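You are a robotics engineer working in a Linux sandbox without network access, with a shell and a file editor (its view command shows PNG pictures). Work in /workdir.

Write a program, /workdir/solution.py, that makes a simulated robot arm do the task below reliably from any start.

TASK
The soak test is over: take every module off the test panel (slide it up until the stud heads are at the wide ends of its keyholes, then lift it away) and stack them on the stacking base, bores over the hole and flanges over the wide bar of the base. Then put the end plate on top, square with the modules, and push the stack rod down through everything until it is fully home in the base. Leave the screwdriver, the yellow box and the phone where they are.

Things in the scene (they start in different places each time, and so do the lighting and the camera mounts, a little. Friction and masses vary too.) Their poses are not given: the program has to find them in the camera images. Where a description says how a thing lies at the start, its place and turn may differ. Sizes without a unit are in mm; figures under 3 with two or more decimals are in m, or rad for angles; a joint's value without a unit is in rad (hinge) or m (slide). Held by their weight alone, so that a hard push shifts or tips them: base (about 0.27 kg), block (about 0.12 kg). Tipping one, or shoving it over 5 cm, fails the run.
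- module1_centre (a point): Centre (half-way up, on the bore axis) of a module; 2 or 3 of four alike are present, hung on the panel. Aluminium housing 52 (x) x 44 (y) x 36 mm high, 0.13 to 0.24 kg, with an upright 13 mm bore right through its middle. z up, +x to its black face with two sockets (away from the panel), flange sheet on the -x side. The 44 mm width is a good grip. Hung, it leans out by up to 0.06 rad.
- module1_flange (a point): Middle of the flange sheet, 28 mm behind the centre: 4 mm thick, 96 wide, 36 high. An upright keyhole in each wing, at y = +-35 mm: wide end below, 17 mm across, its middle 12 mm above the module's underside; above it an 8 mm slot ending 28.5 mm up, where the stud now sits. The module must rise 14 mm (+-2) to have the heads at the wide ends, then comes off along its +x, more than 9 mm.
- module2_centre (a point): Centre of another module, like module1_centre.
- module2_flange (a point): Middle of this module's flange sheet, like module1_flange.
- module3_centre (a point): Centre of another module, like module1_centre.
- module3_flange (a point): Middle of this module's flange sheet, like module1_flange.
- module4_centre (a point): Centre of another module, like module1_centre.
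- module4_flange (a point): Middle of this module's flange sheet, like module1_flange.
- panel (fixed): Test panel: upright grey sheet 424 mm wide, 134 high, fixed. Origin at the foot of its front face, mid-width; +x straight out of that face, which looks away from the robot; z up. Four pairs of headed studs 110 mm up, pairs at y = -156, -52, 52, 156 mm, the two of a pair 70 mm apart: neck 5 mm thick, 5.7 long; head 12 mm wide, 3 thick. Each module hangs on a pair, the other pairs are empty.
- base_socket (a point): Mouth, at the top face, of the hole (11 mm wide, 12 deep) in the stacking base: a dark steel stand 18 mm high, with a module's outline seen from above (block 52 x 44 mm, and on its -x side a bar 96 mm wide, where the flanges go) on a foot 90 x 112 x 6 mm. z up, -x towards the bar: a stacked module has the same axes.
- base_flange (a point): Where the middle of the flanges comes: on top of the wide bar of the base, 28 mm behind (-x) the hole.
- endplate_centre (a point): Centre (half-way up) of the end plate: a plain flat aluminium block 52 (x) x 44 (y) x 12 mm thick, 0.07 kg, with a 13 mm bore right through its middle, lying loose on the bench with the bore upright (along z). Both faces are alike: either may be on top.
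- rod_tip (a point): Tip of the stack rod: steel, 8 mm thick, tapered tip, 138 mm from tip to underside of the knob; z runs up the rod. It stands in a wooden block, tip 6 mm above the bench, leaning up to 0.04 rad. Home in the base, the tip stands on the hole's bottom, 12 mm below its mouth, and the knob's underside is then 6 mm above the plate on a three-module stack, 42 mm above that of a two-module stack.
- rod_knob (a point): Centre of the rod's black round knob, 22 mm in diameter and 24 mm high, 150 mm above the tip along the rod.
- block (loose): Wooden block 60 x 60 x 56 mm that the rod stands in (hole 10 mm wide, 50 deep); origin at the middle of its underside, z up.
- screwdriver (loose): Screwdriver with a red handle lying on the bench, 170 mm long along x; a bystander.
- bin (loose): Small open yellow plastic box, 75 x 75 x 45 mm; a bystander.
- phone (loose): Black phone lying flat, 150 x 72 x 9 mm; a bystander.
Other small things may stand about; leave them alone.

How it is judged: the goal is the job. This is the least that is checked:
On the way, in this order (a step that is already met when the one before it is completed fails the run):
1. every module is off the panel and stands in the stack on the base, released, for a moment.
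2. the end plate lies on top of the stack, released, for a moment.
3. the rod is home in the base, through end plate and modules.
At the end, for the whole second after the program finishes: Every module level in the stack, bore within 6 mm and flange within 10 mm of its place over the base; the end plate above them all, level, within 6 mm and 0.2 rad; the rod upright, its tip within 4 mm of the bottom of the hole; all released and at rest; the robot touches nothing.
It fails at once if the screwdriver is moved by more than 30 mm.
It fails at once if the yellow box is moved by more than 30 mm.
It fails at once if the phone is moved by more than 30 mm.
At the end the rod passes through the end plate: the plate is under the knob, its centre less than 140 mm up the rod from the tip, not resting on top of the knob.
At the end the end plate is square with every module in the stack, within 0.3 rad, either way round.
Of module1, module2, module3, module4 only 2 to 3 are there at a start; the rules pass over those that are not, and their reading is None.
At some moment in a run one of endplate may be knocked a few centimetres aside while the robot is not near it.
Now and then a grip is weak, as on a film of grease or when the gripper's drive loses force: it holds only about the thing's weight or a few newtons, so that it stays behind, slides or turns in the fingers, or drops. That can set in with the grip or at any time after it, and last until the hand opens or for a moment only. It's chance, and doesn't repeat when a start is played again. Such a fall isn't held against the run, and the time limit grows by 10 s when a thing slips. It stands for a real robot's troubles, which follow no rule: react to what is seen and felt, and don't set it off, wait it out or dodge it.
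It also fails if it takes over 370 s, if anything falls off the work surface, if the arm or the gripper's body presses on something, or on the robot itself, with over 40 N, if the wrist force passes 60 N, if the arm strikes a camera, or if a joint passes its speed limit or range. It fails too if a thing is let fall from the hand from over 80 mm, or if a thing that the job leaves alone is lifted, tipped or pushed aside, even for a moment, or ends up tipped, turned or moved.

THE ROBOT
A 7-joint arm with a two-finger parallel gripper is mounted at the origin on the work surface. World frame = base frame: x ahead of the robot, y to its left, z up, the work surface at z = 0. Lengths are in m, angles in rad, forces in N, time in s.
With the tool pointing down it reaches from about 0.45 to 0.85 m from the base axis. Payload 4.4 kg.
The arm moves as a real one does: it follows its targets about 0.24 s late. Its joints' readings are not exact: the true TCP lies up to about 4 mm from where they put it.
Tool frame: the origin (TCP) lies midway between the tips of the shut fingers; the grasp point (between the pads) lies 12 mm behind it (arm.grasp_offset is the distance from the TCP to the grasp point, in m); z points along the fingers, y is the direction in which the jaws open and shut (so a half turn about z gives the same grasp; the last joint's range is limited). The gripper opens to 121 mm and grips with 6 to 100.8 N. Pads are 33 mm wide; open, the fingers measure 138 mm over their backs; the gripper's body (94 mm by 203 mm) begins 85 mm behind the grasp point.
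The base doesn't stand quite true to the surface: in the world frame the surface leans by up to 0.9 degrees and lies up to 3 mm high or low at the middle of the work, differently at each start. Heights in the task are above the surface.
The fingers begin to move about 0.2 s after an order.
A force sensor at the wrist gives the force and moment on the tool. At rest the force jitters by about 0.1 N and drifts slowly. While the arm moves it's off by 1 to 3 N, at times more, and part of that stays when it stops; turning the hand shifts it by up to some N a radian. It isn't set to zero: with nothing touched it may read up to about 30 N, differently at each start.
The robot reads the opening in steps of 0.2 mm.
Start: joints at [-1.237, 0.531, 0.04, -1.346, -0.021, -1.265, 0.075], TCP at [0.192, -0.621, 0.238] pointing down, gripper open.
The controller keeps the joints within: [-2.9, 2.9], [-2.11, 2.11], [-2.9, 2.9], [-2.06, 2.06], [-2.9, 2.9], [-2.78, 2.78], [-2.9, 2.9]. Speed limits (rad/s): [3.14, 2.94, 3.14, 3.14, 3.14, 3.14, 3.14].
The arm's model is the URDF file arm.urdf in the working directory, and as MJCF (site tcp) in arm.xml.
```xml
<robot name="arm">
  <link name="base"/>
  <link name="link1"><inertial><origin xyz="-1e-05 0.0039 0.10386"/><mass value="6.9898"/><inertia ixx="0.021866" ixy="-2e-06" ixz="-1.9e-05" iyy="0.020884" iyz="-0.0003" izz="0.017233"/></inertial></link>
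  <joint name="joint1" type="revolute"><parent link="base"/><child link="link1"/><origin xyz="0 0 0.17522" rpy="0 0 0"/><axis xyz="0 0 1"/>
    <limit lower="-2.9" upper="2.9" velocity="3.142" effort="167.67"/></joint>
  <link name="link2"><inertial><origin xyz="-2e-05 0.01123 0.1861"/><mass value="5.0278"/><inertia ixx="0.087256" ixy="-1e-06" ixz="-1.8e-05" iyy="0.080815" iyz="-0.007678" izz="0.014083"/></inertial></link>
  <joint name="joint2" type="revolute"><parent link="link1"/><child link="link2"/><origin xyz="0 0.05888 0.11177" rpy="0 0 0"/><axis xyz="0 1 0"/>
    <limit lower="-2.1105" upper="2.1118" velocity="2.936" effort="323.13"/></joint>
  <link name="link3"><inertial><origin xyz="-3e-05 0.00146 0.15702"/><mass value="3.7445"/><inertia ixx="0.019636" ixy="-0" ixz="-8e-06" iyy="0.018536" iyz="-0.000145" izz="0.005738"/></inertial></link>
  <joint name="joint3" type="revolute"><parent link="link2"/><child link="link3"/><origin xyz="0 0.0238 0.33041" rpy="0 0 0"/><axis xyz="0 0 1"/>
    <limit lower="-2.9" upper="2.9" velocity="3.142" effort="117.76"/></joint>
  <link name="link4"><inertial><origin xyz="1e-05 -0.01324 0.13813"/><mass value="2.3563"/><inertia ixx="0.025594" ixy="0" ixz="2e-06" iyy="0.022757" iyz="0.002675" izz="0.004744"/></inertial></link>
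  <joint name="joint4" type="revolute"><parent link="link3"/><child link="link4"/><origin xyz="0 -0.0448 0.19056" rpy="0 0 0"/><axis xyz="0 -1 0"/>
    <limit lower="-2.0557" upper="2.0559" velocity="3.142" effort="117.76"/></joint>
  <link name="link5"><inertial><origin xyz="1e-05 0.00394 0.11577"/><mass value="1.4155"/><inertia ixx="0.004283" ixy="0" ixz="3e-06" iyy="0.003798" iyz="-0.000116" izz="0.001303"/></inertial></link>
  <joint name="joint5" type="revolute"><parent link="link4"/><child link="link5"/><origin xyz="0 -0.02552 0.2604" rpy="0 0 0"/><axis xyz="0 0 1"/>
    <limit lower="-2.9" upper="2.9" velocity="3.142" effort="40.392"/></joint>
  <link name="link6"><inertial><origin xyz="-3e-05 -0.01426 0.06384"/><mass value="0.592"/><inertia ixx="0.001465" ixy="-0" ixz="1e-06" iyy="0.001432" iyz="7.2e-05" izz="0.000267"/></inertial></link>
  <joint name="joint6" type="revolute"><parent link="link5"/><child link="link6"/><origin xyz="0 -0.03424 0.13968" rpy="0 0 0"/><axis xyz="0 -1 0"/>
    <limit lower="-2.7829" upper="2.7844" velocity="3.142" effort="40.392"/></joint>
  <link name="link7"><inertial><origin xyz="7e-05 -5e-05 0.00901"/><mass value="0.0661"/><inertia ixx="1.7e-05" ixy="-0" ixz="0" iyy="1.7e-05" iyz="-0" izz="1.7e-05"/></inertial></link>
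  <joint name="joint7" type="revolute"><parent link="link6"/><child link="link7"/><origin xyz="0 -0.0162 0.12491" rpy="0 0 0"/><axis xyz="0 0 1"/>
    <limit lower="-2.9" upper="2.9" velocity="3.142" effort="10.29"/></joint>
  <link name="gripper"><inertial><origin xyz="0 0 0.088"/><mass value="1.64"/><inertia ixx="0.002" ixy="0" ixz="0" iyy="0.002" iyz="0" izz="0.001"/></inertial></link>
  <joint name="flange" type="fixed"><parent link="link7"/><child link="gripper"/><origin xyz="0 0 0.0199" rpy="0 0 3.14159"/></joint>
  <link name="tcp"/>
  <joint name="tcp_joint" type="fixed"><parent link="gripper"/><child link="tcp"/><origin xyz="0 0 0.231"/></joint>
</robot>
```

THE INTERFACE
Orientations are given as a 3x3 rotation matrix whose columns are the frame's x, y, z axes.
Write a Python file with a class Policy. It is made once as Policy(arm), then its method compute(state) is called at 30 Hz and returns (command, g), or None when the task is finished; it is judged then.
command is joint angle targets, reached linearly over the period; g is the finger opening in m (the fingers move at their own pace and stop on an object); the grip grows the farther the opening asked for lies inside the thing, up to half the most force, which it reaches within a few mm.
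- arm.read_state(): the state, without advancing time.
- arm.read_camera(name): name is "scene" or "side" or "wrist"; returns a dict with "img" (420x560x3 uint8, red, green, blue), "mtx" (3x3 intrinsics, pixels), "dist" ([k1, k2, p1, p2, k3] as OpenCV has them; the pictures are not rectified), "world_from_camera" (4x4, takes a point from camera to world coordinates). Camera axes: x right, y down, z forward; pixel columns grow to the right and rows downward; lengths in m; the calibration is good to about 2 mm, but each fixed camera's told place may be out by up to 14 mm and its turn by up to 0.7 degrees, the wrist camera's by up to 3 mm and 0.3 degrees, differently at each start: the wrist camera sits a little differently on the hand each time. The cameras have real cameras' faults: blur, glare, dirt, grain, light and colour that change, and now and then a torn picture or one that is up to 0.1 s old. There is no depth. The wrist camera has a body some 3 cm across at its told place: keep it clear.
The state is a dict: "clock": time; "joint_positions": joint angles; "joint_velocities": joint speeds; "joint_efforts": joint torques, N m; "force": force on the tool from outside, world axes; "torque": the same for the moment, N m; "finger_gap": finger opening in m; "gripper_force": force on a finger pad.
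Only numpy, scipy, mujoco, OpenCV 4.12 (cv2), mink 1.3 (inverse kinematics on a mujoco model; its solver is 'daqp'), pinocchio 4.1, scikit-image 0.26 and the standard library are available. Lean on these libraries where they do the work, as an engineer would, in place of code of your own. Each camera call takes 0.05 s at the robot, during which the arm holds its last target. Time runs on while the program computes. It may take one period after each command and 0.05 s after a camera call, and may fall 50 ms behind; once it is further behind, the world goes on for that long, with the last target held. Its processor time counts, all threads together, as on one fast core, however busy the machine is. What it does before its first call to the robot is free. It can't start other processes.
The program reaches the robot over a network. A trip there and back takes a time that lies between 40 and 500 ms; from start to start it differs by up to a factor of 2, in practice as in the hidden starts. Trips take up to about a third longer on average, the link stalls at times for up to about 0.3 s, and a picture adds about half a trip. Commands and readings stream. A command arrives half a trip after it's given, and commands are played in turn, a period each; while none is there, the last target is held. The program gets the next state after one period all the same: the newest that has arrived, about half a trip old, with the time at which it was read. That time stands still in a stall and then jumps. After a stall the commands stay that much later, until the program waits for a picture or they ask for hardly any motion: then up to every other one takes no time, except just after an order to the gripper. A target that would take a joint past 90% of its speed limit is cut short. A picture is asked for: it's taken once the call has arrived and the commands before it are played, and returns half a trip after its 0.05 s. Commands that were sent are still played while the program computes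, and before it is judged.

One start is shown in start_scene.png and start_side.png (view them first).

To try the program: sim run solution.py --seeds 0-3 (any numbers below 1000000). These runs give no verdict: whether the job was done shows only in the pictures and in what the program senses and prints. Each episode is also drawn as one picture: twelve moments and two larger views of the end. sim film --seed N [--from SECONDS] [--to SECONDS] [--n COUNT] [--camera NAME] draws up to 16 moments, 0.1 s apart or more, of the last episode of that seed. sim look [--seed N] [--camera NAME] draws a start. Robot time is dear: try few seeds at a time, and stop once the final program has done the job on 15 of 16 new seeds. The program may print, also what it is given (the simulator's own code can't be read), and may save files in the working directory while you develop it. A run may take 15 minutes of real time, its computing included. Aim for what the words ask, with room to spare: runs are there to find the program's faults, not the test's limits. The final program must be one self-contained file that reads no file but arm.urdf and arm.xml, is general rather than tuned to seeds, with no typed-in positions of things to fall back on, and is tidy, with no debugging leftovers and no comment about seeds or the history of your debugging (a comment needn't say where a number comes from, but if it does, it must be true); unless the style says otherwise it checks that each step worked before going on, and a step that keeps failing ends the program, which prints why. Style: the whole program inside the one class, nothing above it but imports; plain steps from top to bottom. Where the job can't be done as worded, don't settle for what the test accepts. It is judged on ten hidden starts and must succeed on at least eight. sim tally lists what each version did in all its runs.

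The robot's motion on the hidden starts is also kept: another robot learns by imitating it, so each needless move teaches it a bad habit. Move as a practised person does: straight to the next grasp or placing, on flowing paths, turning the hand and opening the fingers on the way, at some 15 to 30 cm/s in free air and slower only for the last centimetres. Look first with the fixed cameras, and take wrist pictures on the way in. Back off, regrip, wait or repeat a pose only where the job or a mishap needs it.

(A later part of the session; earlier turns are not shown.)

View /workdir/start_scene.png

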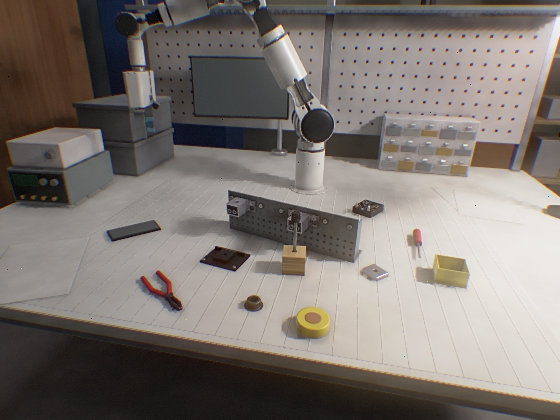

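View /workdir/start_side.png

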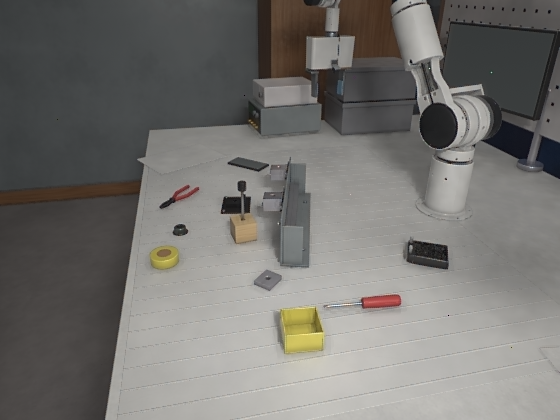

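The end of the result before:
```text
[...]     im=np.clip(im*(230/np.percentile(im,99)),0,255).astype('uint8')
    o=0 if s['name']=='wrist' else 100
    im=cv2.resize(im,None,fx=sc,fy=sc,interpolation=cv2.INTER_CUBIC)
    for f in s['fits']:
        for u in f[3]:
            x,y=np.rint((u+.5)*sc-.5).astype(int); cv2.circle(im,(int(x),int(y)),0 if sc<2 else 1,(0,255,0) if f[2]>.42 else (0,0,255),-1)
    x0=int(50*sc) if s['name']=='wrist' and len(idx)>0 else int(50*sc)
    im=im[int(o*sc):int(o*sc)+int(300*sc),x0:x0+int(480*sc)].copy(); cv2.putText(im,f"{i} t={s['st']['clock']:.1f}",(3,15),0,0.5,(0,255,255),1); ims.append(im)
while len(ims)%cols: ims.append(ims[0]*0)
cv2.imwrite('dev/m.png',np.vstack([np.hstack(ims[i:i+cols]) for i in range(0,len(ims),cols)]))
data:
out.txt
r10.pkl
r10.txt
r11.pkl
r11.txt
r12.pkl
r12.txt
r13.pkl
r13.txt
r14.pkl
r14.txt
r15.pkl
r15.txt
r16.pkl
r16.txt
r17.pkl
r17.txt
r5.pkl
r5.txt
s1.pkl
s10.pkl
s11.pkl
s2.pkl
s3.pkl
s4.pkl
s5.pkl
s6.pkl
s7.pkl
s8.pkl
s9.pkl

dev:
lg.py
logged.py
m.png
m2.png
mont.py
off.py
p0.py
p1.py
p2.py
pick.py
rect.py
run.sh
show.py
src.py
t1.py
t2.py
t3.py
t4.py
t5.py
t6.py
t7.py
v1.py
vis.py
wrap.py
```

```bash
cd /workdir && cat -n dev/src.py | sed -n 899,1100p; cat data/r14.txt data/r15.txt data/r16.txt data/r17.txt
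```

```text
   899	
   900	    @staticmethod
   901	    def sample(picture, name, pixels):
   902	        image = picture['wood' if name.startswith('block') else 'grey']
   903	        flat = pixels.reshape(len(pixels), -1, 2).astype(np.float32)
   904	        return cv2.remap(image, flat, None, cv2.INTER_LINEAR, borderValue=np.nan).reshape(pixels.shape[:-1])
   905	
   906	    # ------------------------------------------------------------------ finding things in pictures
   907	
   908	    def sight(self, find, enough=0.45):
   909	        """Takes a wrist picture as the hand comes to rest, and more if find makes nothing of it."""
   910	        yield from self.settle(0.004)
   911	        for _ in range(3):
   912	            self.latest = self.hide_fingers(self.picture('wrist'))
   913	            pose, quality = find(self.latest)
   914	            self.say('  sight', quality)
   915	            if quality > enough:
   916	                return pose
   917	        return None
   918	
   919	    def locate(self, name, picture, near, span, turn, step, count=1, depth=0.005):
   920	        """The best fit within span (m) and turn (rad) of a pose, with its quality."""
   921	        yaws = near[3] + np.linspace(-turn, turn, 2 * int(np.ceil(turn / (35 * step))) + 1)
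   922	        fits = [self.fit(name, picture, rough, (0.003, 0.003, depth, 0.06, 0, 0))
   923	                for rough, _ in self.search(name, picture, near, span, yaws, step, count)]
   924	        return max(fits, key=lambda fit: fit[1])
   925	
   926	    def search(self, name, picture, near, span, yaws, step, count=1):
   927	        """Scores a thing's marks over a level grid of places and yaws; gives the best (pose, score) pairs."""
   928	        points, normals, signs, weights = self.marks[name]
   929	        tilt = near[4:] if len(near) == 6 else (0, 0)
   930	        pairs = np.stack([points + step * normals, points - step * normals])
   931	        pairs = pairs @ Rotation.from_euler('YX', tilt).as_matrix().T
   932	        margin = int(np.linalg.norm(pairs[..., :2], axis=-1).max() / step) + 2
   933	        nx, ny = (np.ones(2) * span / step).astype(int)
   934	        xs = near[0] + step * np.arange(-nx - margin, nx + margin + 1)
   935	        ys = near[1] + step * np.arange(-ny - margin, ny + margin + 1)
   936	
   937	        # With the picture laid out on a plane for each height, moving the thing is shifting a window.
   938	        heights, layer = np.unique(step * np.rint(pairs[..., 2] / step), return_inverse=True)
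   939	        grid = np.stack(np.meshgrid(near[2] + heights, xs, ys, indexing='ij'), -1)[..., [1, 2, 0]]
   940	        planes = np.array([self.sample(picture, name, self.project(picture, plane)) for plane in grid])
   941	        windows = np.lib.stride_tricks.sliding_window_view(planes, (2 * nx + 1, 2 * ny + 1), (1, 2))
   942	        scores = np.zeros((len(yaws), 2 * nx + 1, 2 * ny + 1), np.float32)
   943	        for score, yaw in zip(scores, yaws):
   944	            cells = np.rint(pairs @ Rotation.from_euler('z', yaw).as_matrix().T / step).astype(int) + margin
   945	            for k, (sign, weight) in enumerate(zip(signs.tolist(), (weights / weights.sum()).tolist())):
   946	                outer, inner = windows[layer[:, k], cells[:, k, :, 0], cells[:, k, :, 1]].mean(1)
   947	                score += weight * self.vote(sign * (outer - inner) if sign else np.abs(outer - inner), 0.15)
   948	
   949	        found, near_cells = [], int(0.02 / step)
   950	        for _ in range(count):
   951	            k, i, j = np.unravel_index(scores.argmax(), scores.shape)
   952	            found.append((np.array([xs[i + margin], ys[j + margin], near[2], yaws[k], *tilt]), scores[k, i, j]))
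   953	            alike = np.abs(np.sin(np.array(yaws) - yaws[k])) < 0.6
   954	            scores[alike, max(i - near_cells, 0):i + near_cells + 1, max(j - near_cells, 0):j + near_cells + 1] = -1
   955	        return found
   956	
   957	    @staticmethod
   958	    def vote(contrast, typical):
   959	        """Lets every mark count about the same, however strong its edge; one out of sight counts nothing."""
   960	        contrast = np.where(np.isnan(contrast), 0, contrast)
   961	        return np.maximum(contrast / (np.abs(contrast) + typical), -0.1)
   962	
   963	    def contrast(self, name, picture, pose, across):
   964	        points, normals, signs, weights = self.marks[name]
   965	        outer, inner = (self.sample(picture, name, self.pixels(picture, pose, points + side * normals)).mean(1)
   966	                        for side in (across, -across))
   967	        return np.average(self.vote(np.where(signs, signs * (outer - inner), np.abs(outer - inner)), 0.08), weights=weights)
   968	
   969	    def fit(self, name, picture, start, spread, reach=(3, 2, 1.5, 1.5)):
   970	        """Pulls a thing's marks onto the nearest edges (within reach, in pixels) by robust least squares.
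   971	        Spread is how far each part of the pose may stray. Gives the pose and a quality from 0 to 1."""
   972	        points, normals, signs, weights = self.marks[name]
   973	        pose, spread = np.array(start), np.array(spread) + 1e-9
   974	        at = self.pixels(picture, pose, points)
   975	        across = self.pixels(picture, pose, points + 1e-4 * normals) - at
   976	        across /= np.linalg.norm(across, axis=-1, keepdims=True)
   977	        slope = np.stack([((self.pixels(picture, pose + nudge, points) - at) * across).sum(-1).mean(1) / 1e-5
   978	                          for nudge in 1e-5 * np.eye(6)], 1)
   979	        for limit in reach:
   980	            offsets = np.arange(-limit - 0.75, limit + 0.8, 0.25)
   981	            lines = self.pixels(picture, pose, points)[:, :, None] + offsets[:, None] * across[:, :, None]
   982	            profile = np.exp(self.sample(picture, name, lines).mean(1))
   983	            rise = (profile[:, 6:] - profile[:, :-6]) / profile.mean(1, keepdims=True)
   984	            seen = np.isfinite(rise).all(1)
   985	            rise = np.nan_to_num(np.where(signs[:, None], signs[:, None] * rise, np.abs(rise)))
   986	            peak = np.maximum(rise.max(1), 1e-6)
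   987	            crest = np.maximum(rise / peak[:, None] - 0.7, 1e-9)
   988	            error = (crest * offsets[3:-3]).sum(1) / crest.sum(1)
   989	            trust = weights * peak / (peak + 0.06)
   990	            change = np.zeros(6)
   991	            for _ in range(4):
   992	                weight = trust / (1 + ((error - slope @ change) / (0.35 * limit)) ** 2) / 0.3 ** 2
   993	                change = np.linalg.solve(slope.T @ (weight[:, None] * slope) + np.diag(spread ** -2),
   994	                                         slope.T @ (weight * error) - (pose - start) / spread ** 2)
   995	            pose += change
   996	        agreement = trust * np.exp(-((error - slope @ change) / 0.8) ** 2)
   997	        return pose, agreement.sum() / max(weights[seen].sum(), 0.55 * weights.sum())
   998	
   999	    def unevenness(self, picture, plate):
  1000	        """How far a supposed plate is from having a plain, light top with plain, light bench round it."""
  1001	        circle = np.concatenate([piece for piece, *_ in self.ring((0, 0, 0), 1, 0, 6)])
  1002	        rings = plate[:3] + np.array([0.015 * circle + (0, 0, 0.006), 0.052 * circle - (0, 0, 0.006)])
  1003	        top, bench = (ring[np.isfinite(ring)] for ring in self.sample(picture, 'plate', self.project(picture, rings)))
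  1004	        if len(top) < 16 or len(bench) < 10:
  1005	            return 1
  1006	        return (top.std() + np.median(np.abs(bench - np.median(bench)))
  1007	                + max(picture['level'] - np.median(top) - 0.5, 0) + max(picture['level'] - np.median(bench) - 0.3, 0))
seed 14: ran (73.92 s, 0.12 s of it while the program computed)
  peaks (forces smoothed over 0.04 s; joint_speed as a share of its limit): {'wrist_N': 28.7, 'joint_speed': 0.28}
  printed:
    0.0 scene [ 0.4619  0.0322 -0.0004  0.1945  0.     -0.    ] 0.7085 [ 0.645 -0.095  0.018 -0.3    0.     0.   ] 0.6597 [ 0.648 -0.306  0.     0.     0.     0.   ] 0.4751
    0.0 fingers [-0.0011  0.0001  0.0009  0.0006 -0.      0.    ] 0.8041
    4.3 slots [0.6214 0.2445 0.6746 0.6845]
    4.3 shift [-0.005  -0.0099 -0.0016 -0.0003 -0.     -0.    ] base [ 0.0029  0.0037  0.0103  0.0741 -0.     -0.    ] 0.6221
    4.3   on bench? [ 0.3758  0.2541  0.0044  2.2984  0.     -0.    ] 0.2847
    4.3 scene plate [0.678 0.126 0.006 0.26  0.    0.   ] 0.5069
    6.8   sight 0.7253
    6.8 module [ 0.5138 -0.1256  0.1011  0.1918  0.053  -0.    ] [-0.0039 -0.0005 -0.0014  0.0015 -0.     -0.    ]
    8.7 grip 0.0439 24.8748
    11.8 base [-0.0005 -0.0046  0.0045 -0.0002 -0.     -0.    ] 0.5696
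    11.8 held [ 0.0001  0.0001 -0.0002  0.     -0.     -0.    ] 0.69
    14.1 touch True -0.0006
    14.7 placed [ 0.0006 -0.0002 -0.     -0.001  -0.     -0.    ] 0.7184
    17.4   sight 0.7399
    17.4 module [ 0.4776  0.0797  0.0997  0.1936  0.053  -0.    ] [ 0.0006  0.0006  0.002  -0.0004 -0.     -0.    ]
    19.3 grip 0.0439 50.3989
    22.8 base [-0.0001 -0.0002  0.0007 -0.0003 -0.     -0.    ] 0.5861
    22.8 held [ 0.0001  0.0001  0.0001  0.     -0.     -0.    ] 0.6618
    24.9 touch True 0.0003
    25.4 placed [ 0.0006 -0.0002  0.0002  0.0003 -0.     -0.    ] 0.6769
    28.4   sight 0.7096
    28.4 module [ 0.4594  0.1824  0.0989  0.1943  0.053  -0.    ] [ 0.0024  0.0005  0.0019 -0.0042 -0.     -0.    ]
    30.3 grip 0.0439 50.3082
    34.3 base [-0.     -0.0004  0.0007  0.     -0.     -0.    ] 0.6043
    34.3 held [ 0.0001  0.0001  0.0003  0.     -0.     -0.    ] 0.6718
    36.3 touch True 0.0003
    36.9 placed [ 0.0004 -0.0002  0.0003  0.0008 -0.     -0.    ] 0.6833
    36.9 grasp (np.float64(0.48613131513413177), array([0.678 , 0.126 , 0.0042, 0.26  , 0.    , 0.    ]), 0.044, np.float64(0.07511563470391157), np.float64(0.08539139772990871))
    39.6   sight 0.6336
    39.6 loose [ 0.6958  0.083   0.0078  0.4003 -0.     -0.    ] [ 0.0178 -0.043   0.0011  0.1403 -0.     -0.    ]
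    39.6 grasp (np.float64(0.14032146373473026), array([0.6958, 0.083 , 0.0053, 0.4003, 0.    , 0.    ]), 0.044, np.float64(0.06365526232883108), np.float64(0.07368435737694905))
    42.2 grip 0.0437 30.3856
    44.5 base [ 0.0001 -0.0006  0.0006  0.0013 -0.     -0.    ] 0.6081
    44.5 held [ 0.0005  0.0002  0.0002  0.      0.     -0.    ] 0.2176
    44.5 SLID [ 0.012  -0.0001  0.0001  0.0287  0.      0.    ] 0.276
    47.7 touch True 0.0003
    48.2 placed [-0.0007  0.0001  0.0001  0.005  -0.     -0.    ] 0.4972
    50.7   sight 0.4703
    50.7 block [ 0.0032  0.0033 -0.0003  0.2592 -0.      0.    ] knob [-0.0019  0.0044  0.156   0.0001 -0.     -0.    ] 0.4662
    53.0 grip 0.0211 50.4191
    55.4 knob in hand (array([ 0.0066, -0.0014,  0.0176,  0.01  ,  0.    , -0.    ]), np.float64(0.5785337127157014))
    55.4 bore [-0.0001 -0.0005  0.0005 -0.0052  0.     -0.    ] 0.6921
    55.4   screws 0.3215
    60.8 bottom True 0.0067
    62.0 bottom True 0.011
    62.5 bottom True 0.011
    64.2 bottom True 0.007
    65.9 bottom True 0.0072
    68.2   sight 0.6392
    68.2 END False [-0.005  -0.0028  0.138  -0.0037  0.      0.    ]
    71.4 PRESSED True 0.0066
    Stopped: the rod sticks short of home
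    LOG data/t16409641.pkl
seed 15: ran (117.97 s, 1.06 s of it while the program computed)
  peaks (forces smoothed over 0.04 s; joint_speed as a share of its limit): {'wrist_N': 20.41, 'joint_speed': 0.51}
  printed:
    0.0 scene [ 0.4672  0.0141 -0.0011  0.1884  0.      0.    ] 0.686 [ 0.675  0.1    0.018 -0.15   0.     0.   ] 0.5968 [ 0.684 -0.102  0.     0.     0.     0.   ] 0.4142
    0.0 fingers [ 0.0001  0.0035  0.0024  0.001  -0.      0.    ] 0.8133
    4.2 slots [0.5943 0.253  0.2589 0.638 ]
    4.2 shift [-0.0153 -0.0173 -0.0023 -0.0132 -0.      0.    ] base [-0.0027  0.0094  0.0096  0.0716 -0.     -0.    ] 0.5665
    4.2   on bench? [ 0.6004 -0.1718  0.0037  2.9216  0.     -0.    ] 0.619
    6.5   sight 0.7125
    6.5 module [0.4586 0.1577 0.1005 0.1769 0.053  0.    ] [ 0.0034  0.0009  0.0027 -0.0008 -0.      0.    ]
    8.6 grip 0.0439 50.3448
    12.0 base [ 0.0066  0.0004  0.0045 -0.0023 -0.     -0.    ] 0.5689
    12.0 held [ 0.0002 -0.0001 -0.0002  0.     -0.      0.    ] 0.6693
    14.4 touch True -0.0015
    14.9 placed [ 0.0006 -0.0002  0.     -0.0007 -0.      0.    ] 0.6935
    17.8   sight 0.7154
    17.8 module [ 0.5066 -0.1513  0.0972  0.1755  0.053   0.    ] [-0.003   0.0003 -0.0002  0.0027  0.      0.    ]
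    19.7 grip 0.0439 50.3665
    23.4 base [ 0.     -0.0002  0.0013 -0.0012 -0.     -0.    ] 0.5913
    23.4 held [ 0.0004 -0.     -0.0004  0.      0.      0.    ] 0.6174
    25.5 touch True -0.0001
    26.1 placed [ 0.0005 -0.0001 -0.0004  0.0051 -0.     -0.    ] 0.6674
    26.1 grasp (np.float64(1.979307650669801), array([ 0.5887, -0.1692,  0.0043, -0.22  , -0.25  ,  0.    ]), 0.044, np.float64(0.007660778056988191), np.float64(0.013209412474850121))
    29.2   sight 0.57
    29.2 loose [ 0.598  -0.1729  0.003   2.9093  0.      0.    ] [-0.0024 -0.0011 -0.0001 -0.0123  0.      0.    ]
    29.2 grasp (np.float64(2.0348421878719694), array([ 0.5863, -0.1701,  0.0042, -0.2323, -0.25  ,  0.    ]), 0.044, np.float64(0.004783303304872758), np.float64(0.015127520380264034))
    31.7 grip 0.0431 50.4806
    34.7 base [ 0.0096 -0.005  -0.003   0.2174  0.      0.    ] 0.2235
    34.7 held [0.0003 0.0004 0.0002 0.     0.     0.    ] 0.4256
    36.7 touch True 0.0003
    37.2 placed [ 0.0017  0.0002 -0.0001  0.0143 -0.      0.    ] 0.5831
    39.8   sight 0.455
    39.8 block [ 0.01    0.0115 -0.0001 -0.0537 -0.      0.    ] knob [ 0.0042  0.0025  0.156   0.0001 -0.     -0.    ] 0.7246
    42.1 grip 0.0213 51.2266
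    42.4 SLIP rod 0.0217 6.0415 [ 0.6827 -0.1057  0.1435 -0.0807  0.0315 -0.0229]
    44.4   sight 0.5082
    44.4 block [ 0.0002  0.     -0.0002 -0.0316 -0.      0.    ] knob [ 0.0044  0.0029  0.156   0.0004 -0.     -0.    ] 0.6808
    46.7 grip 0.0211 50.4198
    49.1 knob in hand (array([ 0.0056,  0.0004,  0.01  ,  0.0043,  0.    , -0.    ]), np.float64(0.36556308316466174))
    49.1 bore [ 0.002  -0.0006 -0.0005 -0.0479 -0.      0.    ] 0.5796
    49.1   screws 0.6797
    49.1 RETURN ROD
    49.1   screws 0.6797
    49.1   on stack? [ 0.6655  0.0919  0.0961 -0.1271 -0.     -0.    ] 0.5761
    49.1   on stack? [ 0.6657  0.0918  0.0964  0.2324 -0.     -0.    ] 0.5963
    49.1   on stack? [ 0.6657  0.0919  0.0964 -0.993  -0.     -0.    ] 0.4532
    49.1   on stack? [ 0.6656  0.0921  0.0966  1.0106 -0.     -0.    ] 0.6066
    49.1   on bench? [ 0.8269 -0.0234  0.0062  2.6047  0.     -0.    ] 0.3537
    54.8 LOOK FOR plate [ 0.6635  0.0925  0.0186 -0.0807 -0.     -0.    ]
    56.8   screws 0.6875
    56.8   on stack? [ 0.665   0.0922  0.0957 -0.0795 -0.     -0.    ] 0.5169
    56.8   on stack? [ 0.665   0.0922  0.0962 -1.058  -0.     -0.    ] 0.4333
    56.8   on stack? [ 0.6649  0.0924  0.0961  0.938  -0.     -0.    ] 0.4869
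< truncated lines 219-235 >
...63.0   on stack? [ 0.6678  0.0952  0.0966 -1.0029 -0.     -0.    ] 0.5398
    63.0   on stack? [ 0.6675  0.0953  0.0962  0.6285 -0.     -0.    ] 0.5517
    63.0   on stack? [ 0.638   0.1023  0.0965 -1.325   0.     -0.    ] 0.3589
    63.0   on bench? [ 0.827  -0.0198  0.0061  2.9465  0.     -0.    ] 0.3126
    65.5   screws 0.6914
    65.5   on stack? [ 0.6627  0.084   0.0964 -0.066   0.     -0.    ] 0.4094
    65.5   on stack? [ 0.6647  0.0833  0.0967  1.1653 -0.     -0.    ] 0.4709
    65.5   on stack? [ 0.6642  0.0839  0.0963 -0.7831 -0.     -0.    ] 0.4635
    65.5   on stack? [ 0.6356  0.085   0.0968  0.7031 -0.     -0.    ] 0.2108
    65.5   on bench? [ 0.7726 -0.2753  0.0031  0.2785 -0.     -0.    ] 0.342
    67.5   screws 0.6583
    67.5   on stack? [ 0.6582  0.0822  0.0964 -0.1537 -0.     -0.    ] 0.5442
    67.5   on stack? [ 0.6582  0.0818  0.0969  1.2358 -0.     -0.    ] 0.6375
    67.5 grasp (np.float64(2.0605672265967643), array([ 0.6582,  0.0818,  0.0981,  1.2358, -0.25  ,  0.    ]), 0.044, np.float64(0.008678181915470259), np.float64(0.008678181915470259))
    70.0   sight 0.5288
    70.0 loose [ 0.6637  0.0925  0.094   1.2359 -0.     -0.    ] [ 0.0055  0.0107 -0.0029  0.0001 -0.     -0.    ]
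    70.0 grasp (np.float64(2.3632797349187813), array([ 0.6597,  0.0812,  0.0952,  1.2359, -0.25  ,  0.    ]), 0.044, np.float64(0.007476804480021539), np.float64(0.007476804480021539))
    72.5 grip 0.0407 0.0
    73.1 LOOK FOR plate [ 0.6597  0.0812  0.0952  1.2359 -0.25    0.    ]
    75.0   screws 0.6962
    75.0   on stack? [ 0.6647  0.0918  0.0956 -0.0944 -0.     -0.    ] 0.5197
    75.0   on stack? [ 0.6647  0.0919  0.096  -1.0914 -0.     -0.    ] 0.4974
    75.0   on stack? [ 0.6645  0.0919  0.0967  0.4102 -0.     -0.    ] 0.5827
    75.0   on stack? [ 0.6647  0.0919  0.0964  1.2871 -0.     -0.    ] 0.5118
    75.0   on bench? [ 0.8232 -0.0202  0.006   0.0421  0.      0.    ] 0.4246
    75.0 grasp (np.float64(0.1331329190978969), array([ 0.8232, -0.0202,  0.0036,  0.0421,  0.    ,  0.    ]), 0.044, np.float64(0.0797498992970405), np.float64(0.09453794591918643))
    77.5   sight 0.4192
    77.5 loose [ 0.8178 -0.02    0.0058  2.0669  0.      0.    ] [-0.0054  0.0001 -0.0003  2.0248 -0.     -0.    ]
    77.5 grasp (np.float64(0.4539941377363256), array([ 0.8178, -0.02  ,  0.0033,  0.4961,  0.    ,  0.    ]), 0.052, np.float64(0.0429850891491928), np.float64(0.05227755903484034))
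    80.2 grip 0.0413 0.0015
    80.8 LOOK FOR plate [ 0.8178 -0.02    0.0033  0.4961  0.      0.    ]
    82.8   screws 0.0
    82.8   on stack? [ 0.7061  0.048   0.0967 -1.6536 -0.     -0.    ] 0.4643
    82.8   on stack? [ 0.7065  0.0481  0.0967 -0.564  -0.     -0.    ] 0.2866
    82.8   on stack? [ 0.7027  0.0494  0.0964 -0.0316 -0.     -0.    ] 0.4399
    82.8   on stack? [ 0.7049  0.0493  0.0967  0.7868 -0.     -0.    ] 0.4085
    82.8   on bench? [ 0.8159 -0.0189  0.006   1.8368 -0.     -0.    ] 0.4498
    82.8 grasp (np.float64(1.090732608371045), array([ 0.8159, -0.0189,  0.0073,  0.266 ,  0.25  ,  0.    ]), 0.052, np.float64(0.07919234497850812), np.float64(0.09156499557964537))
    85.0   sight 0.39
    85.0 loose [ 0.8192 -0.0178  0.0058  1.4592 -0.     -0.    ] [ 0.0033  0.0011 -0.0002 -0.3775 -0.     -0.    ]
    85.0 grasp (np.float64(0.37754430097344005), array([ 0.8192, -0.0178,  0.0033, -0.1115,  0.    ,  0.    ]), 0.052, np.float64(0.06655681223079732), np.float64(0.08155164815722893))
    87.7 grip 0.0413 0.0001
    88.3 LOOK FOR plate [ 0.8192 -0.0178  0.0033 -0.1115  0.      0.    ]
    90.3   screws 0.0
    90.3   on stack? [ 0.706   0.0485  0.0967 -1.6468 -0.     -0.    ] 0.5558
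    90.3 grasp (np.float64(2.159493885381898), array([0.7051, 0.0365, 0.0942, 1.4948, 0.    , 0.    ]), 0.044, np.float64(0.01407643979092632), np.float64(0.01407643979092632))
    92.7   sight 0.2387
    92.7   sight 0.2403
    92.7   sight 0.201
    92.7 LOOK FOR plate [ 0.706   0.0485  0.0967 -1.6468 -0.     -0.    ]
    95.9   screws 0.6811
    95.9   on stack? [ 0.6658  0.0899  0.0958 -0.0632 -0.     -0.    ] 0.4841
    95.9   on stack? [ 0.6658  0.0899  0.0965  1.2665 -0.     -0.    ] 0.4702
    95.9   on stack? [ 0.6663  0.0894  0.0966 -1.1372 -0.     -0.    ] 0.4286
    95.9   on stack? [ 0.6815  0.0606  0.0966 -0.1819  0.     -0.    ] 0.3902
    95.9   on bench? [ 0.8247 -0.0205  0.0063 -0.1369 -0.     -0.    ] 0.3354
    98.0   screws 0.7066
    98.0   on stack? [ 0.6602  0.0913  0.0959 -0.0392  0.     -0.    ] 0.4698
    98.0   on stack? [ 0.6596  0.0912  0.0967  1.3184  0.     -0.    ] 0.4887
    98.0   on stack? [ 0.6599  0.0912  0.0964 -1.0727 -0.     -0.    ] 0.4435
    98.0   on stack? [ 0.6596  0.0915  0.0962  0.6705  0.     -0.    ] 0.4424
    98.0   on bench? [ 0.6311  0.1359  0.0064  1.6892 -0.      0.    ] 0.292
    100.2   screws 0.6087
    100.2   on stack? [ 0.6634  0.0985  0.0963 -0.0117  0.     -0.    ] 0.5269
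    100.2   on stack? [ 0.6635  0.0989  0.0964 -1.3533  0.     -0.    ] 0.5116
    100.2   on stack? [ 0.6633  0.0991  0.0967  0.9896 -0.     -0.    ] 0.4227
    100.2   on stack? [ 0.6635  0.0988  0.0964 -0.5405  0.     -0.    ] 0.4567
    100.2   on bench? [ 0.6421  0.4678  0.0098  0.8473  0.     -0.    ] 0.2765
    102.3   screws 0.6974
    102.3   on stack? [ 0.6686  0.0951  0.0962 -0.135  -0.      0.    ] 0.4381
    102.3   on stack? [ 0.6677  0.0952  0.0966 -1.0394 -0.     -0.    ] 0.5593
    102.3   on stack? [ 0.6676  0.0952  0.0961  0.6487 -0.     -0.    ] 0.5331
    102.3   on stack? [ 0.6378  0.1025  0.0965 -1.3278 -0.     -0.    ] 0.3478
    102.3   on bench? [ 0.8257 -0.0159  0.0061  2.9843  0.     -0.    ] 0.3403
    104.8   screws 0.7057
    104.8   on stack? [ 0.6627  0.0841  0.0963 -0.0623  0.     -0.    ] 0.4142
    104.8   on stack? [ 0.6644  0.0836  0.0963  1.0992 -0.     -0.    ] 0.4764
    104.8   on stack? [ 0.6642  0.0838  0.0961 -0.8102 -0.     -0.    ] 0.479
    104.8   on stack? [ 0.6345  0.0851  0.0968  0.6243 -0.     -0.    ] 0.2963
    104.8   on bench? [ 0.813  -0.0182  0.006   1.893  -0.      0.    ] 0.4175
    104.8 grasp (np.float64(1.1469351668693835), array([ 0.813 , -0.0182,  0.0073,  0.3222,  0.25  ,  0.    ]), 0.052, np.float64(0.07170845905520513), np.float64(0.08361819826712387))
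    107.1   sight 0.4396
    107.1 loose [ 0.8193 -0.0154  0.0057  1.4807 -0.     -0.    ] [ 0.0062  0.0027 -0.0004 -0.4123 -0.     -0.    ]
    107.1 grasp (np.float64(1.1585138805290152), array([ 0.8193, -0.0154,  0.0032,  1.4807,  0.    ,  0.    ]), 0.044, np.float64(0.04208126147215305), np.float64(0.05233669405500049))
    110.3 grip 0.0403 0.0
    110.9 LOOK FOR plate [ 0.8193 -0.0154  0.0032  1.4807  0.      0.    ]
    113.1   screws 0.0886
    113.1   on stack? [ 0.7058  0.0492  0.0967 -1.641  -0.     -0.    ] 0.5564
    113.1 grasp (np.float64(2.2455000027998135), array([ 0.7058,  0.0492,  0.1014, -0.0702,  0.5   ,  0.    ]), 0.052, np.float64(0.018588586160246712), np.float64(0.018588586160246712))
    115.1   sight 0.2857
    115.1   sight 0.2911
    115.1   sight 0.2683
    Stopped: the plate does not get onto the stack
    LOG data/t41555721.pkl
seed 16: ran (78.55 s, 0.22 s of it while the program computed)
  peaks (forces smoothed over 0.04 s; joint_speed as a share of its limit): {'wrist_N': 21.09, 'joint_speed': 0.4}
  printed:
    0.0 scene [ 0.47    0.0702 -0.0011  0.4665  0.     -0.    ] 0.6861 [0.63  0.035 0.018 0.    0.    0.   ] 0.5303 [0.618 0.27  0.    0.    0.    0.   ] 0.4532
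    0.0 fingers [-0.0016  0.0009  0.0021 -0.0006 -0.     -0.    ] 0.8004
    4.0 slots [0.6244 0.6929 0.238  0.7172]
    4.0 shift [-0.0256 -0.0127  0.0015  0.01    0.     -0.    ] base [ 0.0044 -0.0016  0.0094  0.2032 -0.      0.    ] 0.7357
    4.0   on bench? [ 0.4206  0.0668  0.0074  2.2344 -0.     -0.    ] 0.3578
    4.0 scene plate [ 0.549 -0.285  0.006  2.34   0.     0.   ] 0.3458
    6.1   sight 0.761
    6.1 module [ 0.5409 -0.0672  0.1045  0.4773  0.053  -0.    ] [-0.0031  0.0008  0.001   0.0002  0.     -0.    ]
    7.7 grip 0.0439 20.1717
    10.5 base [ 0.001  -0.0012  0.0026 -0.0005 -0.     -0.    ] 0.5882
    10.5 held [ 0.0008  0.0003 -0.0012 -0.      0.     -0.    ] 0.6209
    11.9 touch True 0.0021
    12.3 placed [ 0.0006 -0.0001 -0.0019 -0.0033  0.      0.    ] 0.7449
    14.3   sight 0.7676
    14.3 module [ 0.495   0.0262  0.1042  0.4778  0.053  -0.    ] [-0.001   0.0014  0.0019  0.0004  0.     -0.    ]
    15.9 grip 0.0439 50.349
    18.3 SLIP module 0.0403 0.0 [0.5367 0.0399 0.1113 0.4095 0.0407 0.009 ]
    18.7 LOOK FOR module [0.5367 0.0399 0.1113 0.4095 0.0407 0.009 ]
    20.4   on slot? 0.6905
    22.0   sight 0.7699
    22.0 module [ 0.4956  0.0249  0.1041  0.4777  0.053  -0.    ] [-0.0002  0.0016  0.0007  0.0006  0.     -0.    ]
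    23.6 grip 0.0439 50.3329
    26.4 base [-0.     -0.0004 -0.0013  0.0032 -0.     -0.    ] 0.6142
    26.4 held [ 0.0003  0.0003 -0.0005  0.      0.     -0.    ] 0.6888
    28.5 touch True -0.0022
    28.9 placed [ 0.0007  0.0001 -0.0008 -0.0069 -0.      0.    ] 0.7388
    31.4   sight 0.7059
    31.4 module [ 0.4026  0.2132  0.1027  0.4774  0.053  -0.    ] [ 0.003   0.0023  0.0044  0.0023  0.     -0.    ]
    33.0 grip 0.0439 50.3496
    36.5 base [ 0.     -0.0007 -0.0003  0.0025 -0.     -0.    ] 0.6286
    36.5 held [ 0.0002  0.0003 -0.0005  0.      0.     -0.    ] 0.6963
    38.8 touch True -0.0015
    39.3 placed [ 0.0009  0.0001 -0.0006 -0.0045 -0.      0.    ] 0.7424
    39.3 grasp (np.float64(0.5665700133324867), array([ 0.549 , -0.285 ,  0.0079,  0.7692,  0.    ,  0.    ]), 0.052, np.float64(0.02928826162207051), np.float64(0.03788947007575289))
    42.4   sight 0.4584
    42.4 loose [ 0.5495 -0.2979  0.0104  2.3121  0.      0.    ] [ 0.0005 -0.0129 -0.     -0.0279  0.      0.    ]
    42.4 grasp (np.float64(0.02786159508202335), array([ 0.5495, -0.2979,  0.0079,  0.7413,  0.    ,  0.    ]), 0.052, np.float64(0.041689569964541685), np.float64(0.04958557160471703))
    44.6 grip 0.0487 45.6229
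    45.2 LOOK FOR plate [ 0.5495 -0.2979  0.0079  0.7413  0.      0.    ]
    47.3   screws 0.0
    47.3   on stack? [ 0.5651 -0.0237  0.1366  0.7204 -0.     -0.    ] 0.0451
    47.3   on stack? [ 0.5653 -0.0239  0.1366 -0.8744 -0.     -0.    ] 0.033
    47.3   on stack? [ 0.5696 -0.0228  0.1366  1.4343 -0.     -0.    ] 0.034
    47.3   on stack? [ 0.5934 -0.0227  0.1366  0.4293 -0.     -0.    ] 0.0749
    47.3   on bench? [ 0.5492 -0.2987  0.0105  0.962   0.     -0.    ] 0.553
    47.3 grasp (np.float64(1.0853473318141378), array([ 0.5492, -0.2987,  0.008 , -0.6088,  0.    ,  0.    ]), 0.052, np.float64(0.06338166557429872), np.float64(0.07667786776686168))
    49.3   sight 0.5461
    49.3 loose [ 0.5498 -0.2966  0.0101  0.9292 -0.      0.    ] [ 0.0006  0.0021 -0.0004 -0.0327 -0.      0.    ]
    49.3 grasp (np.float64(0.03272679359208841), array([ 0.5498, -0.2966,  0.0076, -0.6416,  0.    ,  0.    ]), 0.052, np.float64(0.06409362132598237), np.float64(0.07782003923835021))
    51.5 grip 0.0517 50.4276
    54.1 base [ 0.0009 -0.0018 -0.0006 -0.029  -0.     -0.    ] 0.4084
    54.1 held [0.0002 0.0004 0.0003 0.     0.     0.    ] 0.4382
    56.2 touch True -0.0019
    56.7 placed [ 0.0012 -0.0014  0.0012  0.0499  0.      0.    ] 0.6272
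    59.1   sight 0.4715
    59.1 block [ 0.0119  0.0038 -0.0003 -0.1988 -0.     -0.    ] knob [ 0.0027 -0.0029  0.156  -0.0001  0.     -0.    ] 0.5689
    61.0 grip 0.0211 50.4206
    63.4 knob in hand (array([-0.0033, -0.0001,  0.0015, -0.0033, -0.    ,  0.    ]), np.float64(0.6438738588761138))
    63.4 bore [ 0.001  -0.0016 -0.     -0.0058  0.      0.    ] 0.7939
    63.4   screws 0.2779
    68.2 bottom True 0.0074
    69.1 bottom True 0.012
    69.5 bottom True 0.0126
    71.0 bottom True 0.0078
    71.3 bottom True 0.006
    72.8   sight 0.5721
    72.8 END False [-0.0021  0.0038  0.138  -1.5801 -0.      0.    ]
    76.2 PRESSED True -0.002
    LOG data/t294293907.pkl
seed 17: ran (48.88 s, 0.09 s of it while the program computed)
  peaks (forces smoothed over 0.04 s; joint_speed as a share of its limit): {'wrist_N': 15.78, 'joint_speed': 0.19}
  printed:
    0.0 scene [ 0.4034 -0.1637 -0.0007 -0.5136 -0.      0.    ] 0.7145 [0.635 0.03  0.018 0.3   0.    0.   ] 0.6654 [0.612 0.234 0.    0.    0.    0.   ] 0.501
    0.0 fingers [ 0.0018  0.0009  0.0026 -0.001   0.     -0.    ] 0.8212
    3.2 slots [0.6817 0.2166 0.7221 0.244 ]
    3.2 shift [-0.0157 -0.0063 -0.0018  0.0134 -0.      0.    ] base [ 0.0044 -0.0008  0.0084 -0.0663 -0.     -0.    ] 0.6292
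    3.2   on bench? [ 0.6034 -0.1682  0.0043  2.6419  0.     -0.    ] 0.6465
    5.2   sight 0.7756
    5.2 module [ 0.4404 -0.1379  0.1006 -0.4991  0.053   0.    ] [ 0.001   0.001   0.0016  0.0004 -0.      0.    ]
    7.0 grip 0.0439 50.328
    10.5 base [ 0.0073  0.0039  0.0051 -0.0008 -0.     -0.    ] 0.5288
    10.5 held [-0.0001  0.0001 -0.0003  0.      0.     -0.    ] 0.7086
    12.3 touch True 0.0003
    12.8 placed [ 0.0006 -0.0001  0.0001  0.0007  0.      0.    ] 0.7524
    16.2   sight 0.7432
    16.2 module [ 0.3371 -0.3191  0.0984 -0.4993  0.053   0.    ] [-0.0018  0.0029  0.0004  0.0017  0.      0.    ]
    17.9 grip 0.0439 50.3413
    22.1 base [ 0.0001 -0.0005 -0.0001 -0.002  -0.     -0.    ] 0.5527
    22.1 held [-0.      0.0001 -0.0003  0.      0.     -0.    ] 0.6479
    24.0 touch True 0.0002
    24.4 placed [ 0.0006 -0.0002 -0.0002  0.0018  0.      0.    ] 0.6858
    24.4 grasp (np.float64(0.7326714165577224), array([ 0.6034, -0.1682,  0.0048, -0.4997,  0.    ,  0.    ]), 0.044, np.float64(0.030064987132080535), np.float64(0.03905631363332926))
    26.7   sight 0.5955
    26.7 loose [ 0.5735 -0.2087  0.0066  2.6419 -0.      0.    ] [-0.0299 -0.0405 -0.0007  0.     -0.      0.    ]
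    26.7 grasp (np.float64(2.7293998764665872e-05), array([ 0.5735, -0.2087,  0.0041, -0.4997,  0.    ,  0.    ]), 0.044, np.float64(0.07597042633419263), np.float64(0.07878670863229029))
    29.1 grip 0.0436 50.4015
    31.4 base [ 0.0001 -0.0008 -0.0002 -0.0005 -0.     -0.    ] 0.591
    31.4 held [-0.0004 -0.0001  0.      0.      0.     -0.    ] 0.3968
    33.2 touch True 0.0003
    33.7 placed [ 0.0008  0.0002  0.0003 -0.0025 -0.      0.    ] 0.565
    36.0   sight 0.5178
    36.0 block [ 0.0216  0.0082  0.0001 -0.1491 -0.     -0.    ] knob [ 0.0022 -0.0041  0.156   0.0014  0.      0.    ] 0.6241
    38.1 grip 0.0213 51.225
    40.6 knob in hand (array([ 0.0051,  0.0031,  0.0154, -0.0059,  0.    , -0.    ]), np.float64(0.479925920414144))
    40.6 bore [ 0.0007 -0.0012  0.0002 -0.0019 -0.     -0.    ] 0.7733
    40.6   screws 0.2604
    45.1 bottom True 0.0067
    45.4 bottom True 0.0034
    46.9   sight 0.5819
    46.9 END True [-0.0074  0.0036  0.138   0.0169  0.     -0.    ]
    LOG data/t449578161.pkl
seed 14 drawn, picture: /workdir/pics/film_23_14.png
seed 15 drawn, picture: /workdir/pics/film_23_15.png
seed 16 drawn, picture: /workdir/pics/film_23_16.png
seed 17 drawn, picture: /workdir/pics/film_23_17.png
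4 run
```

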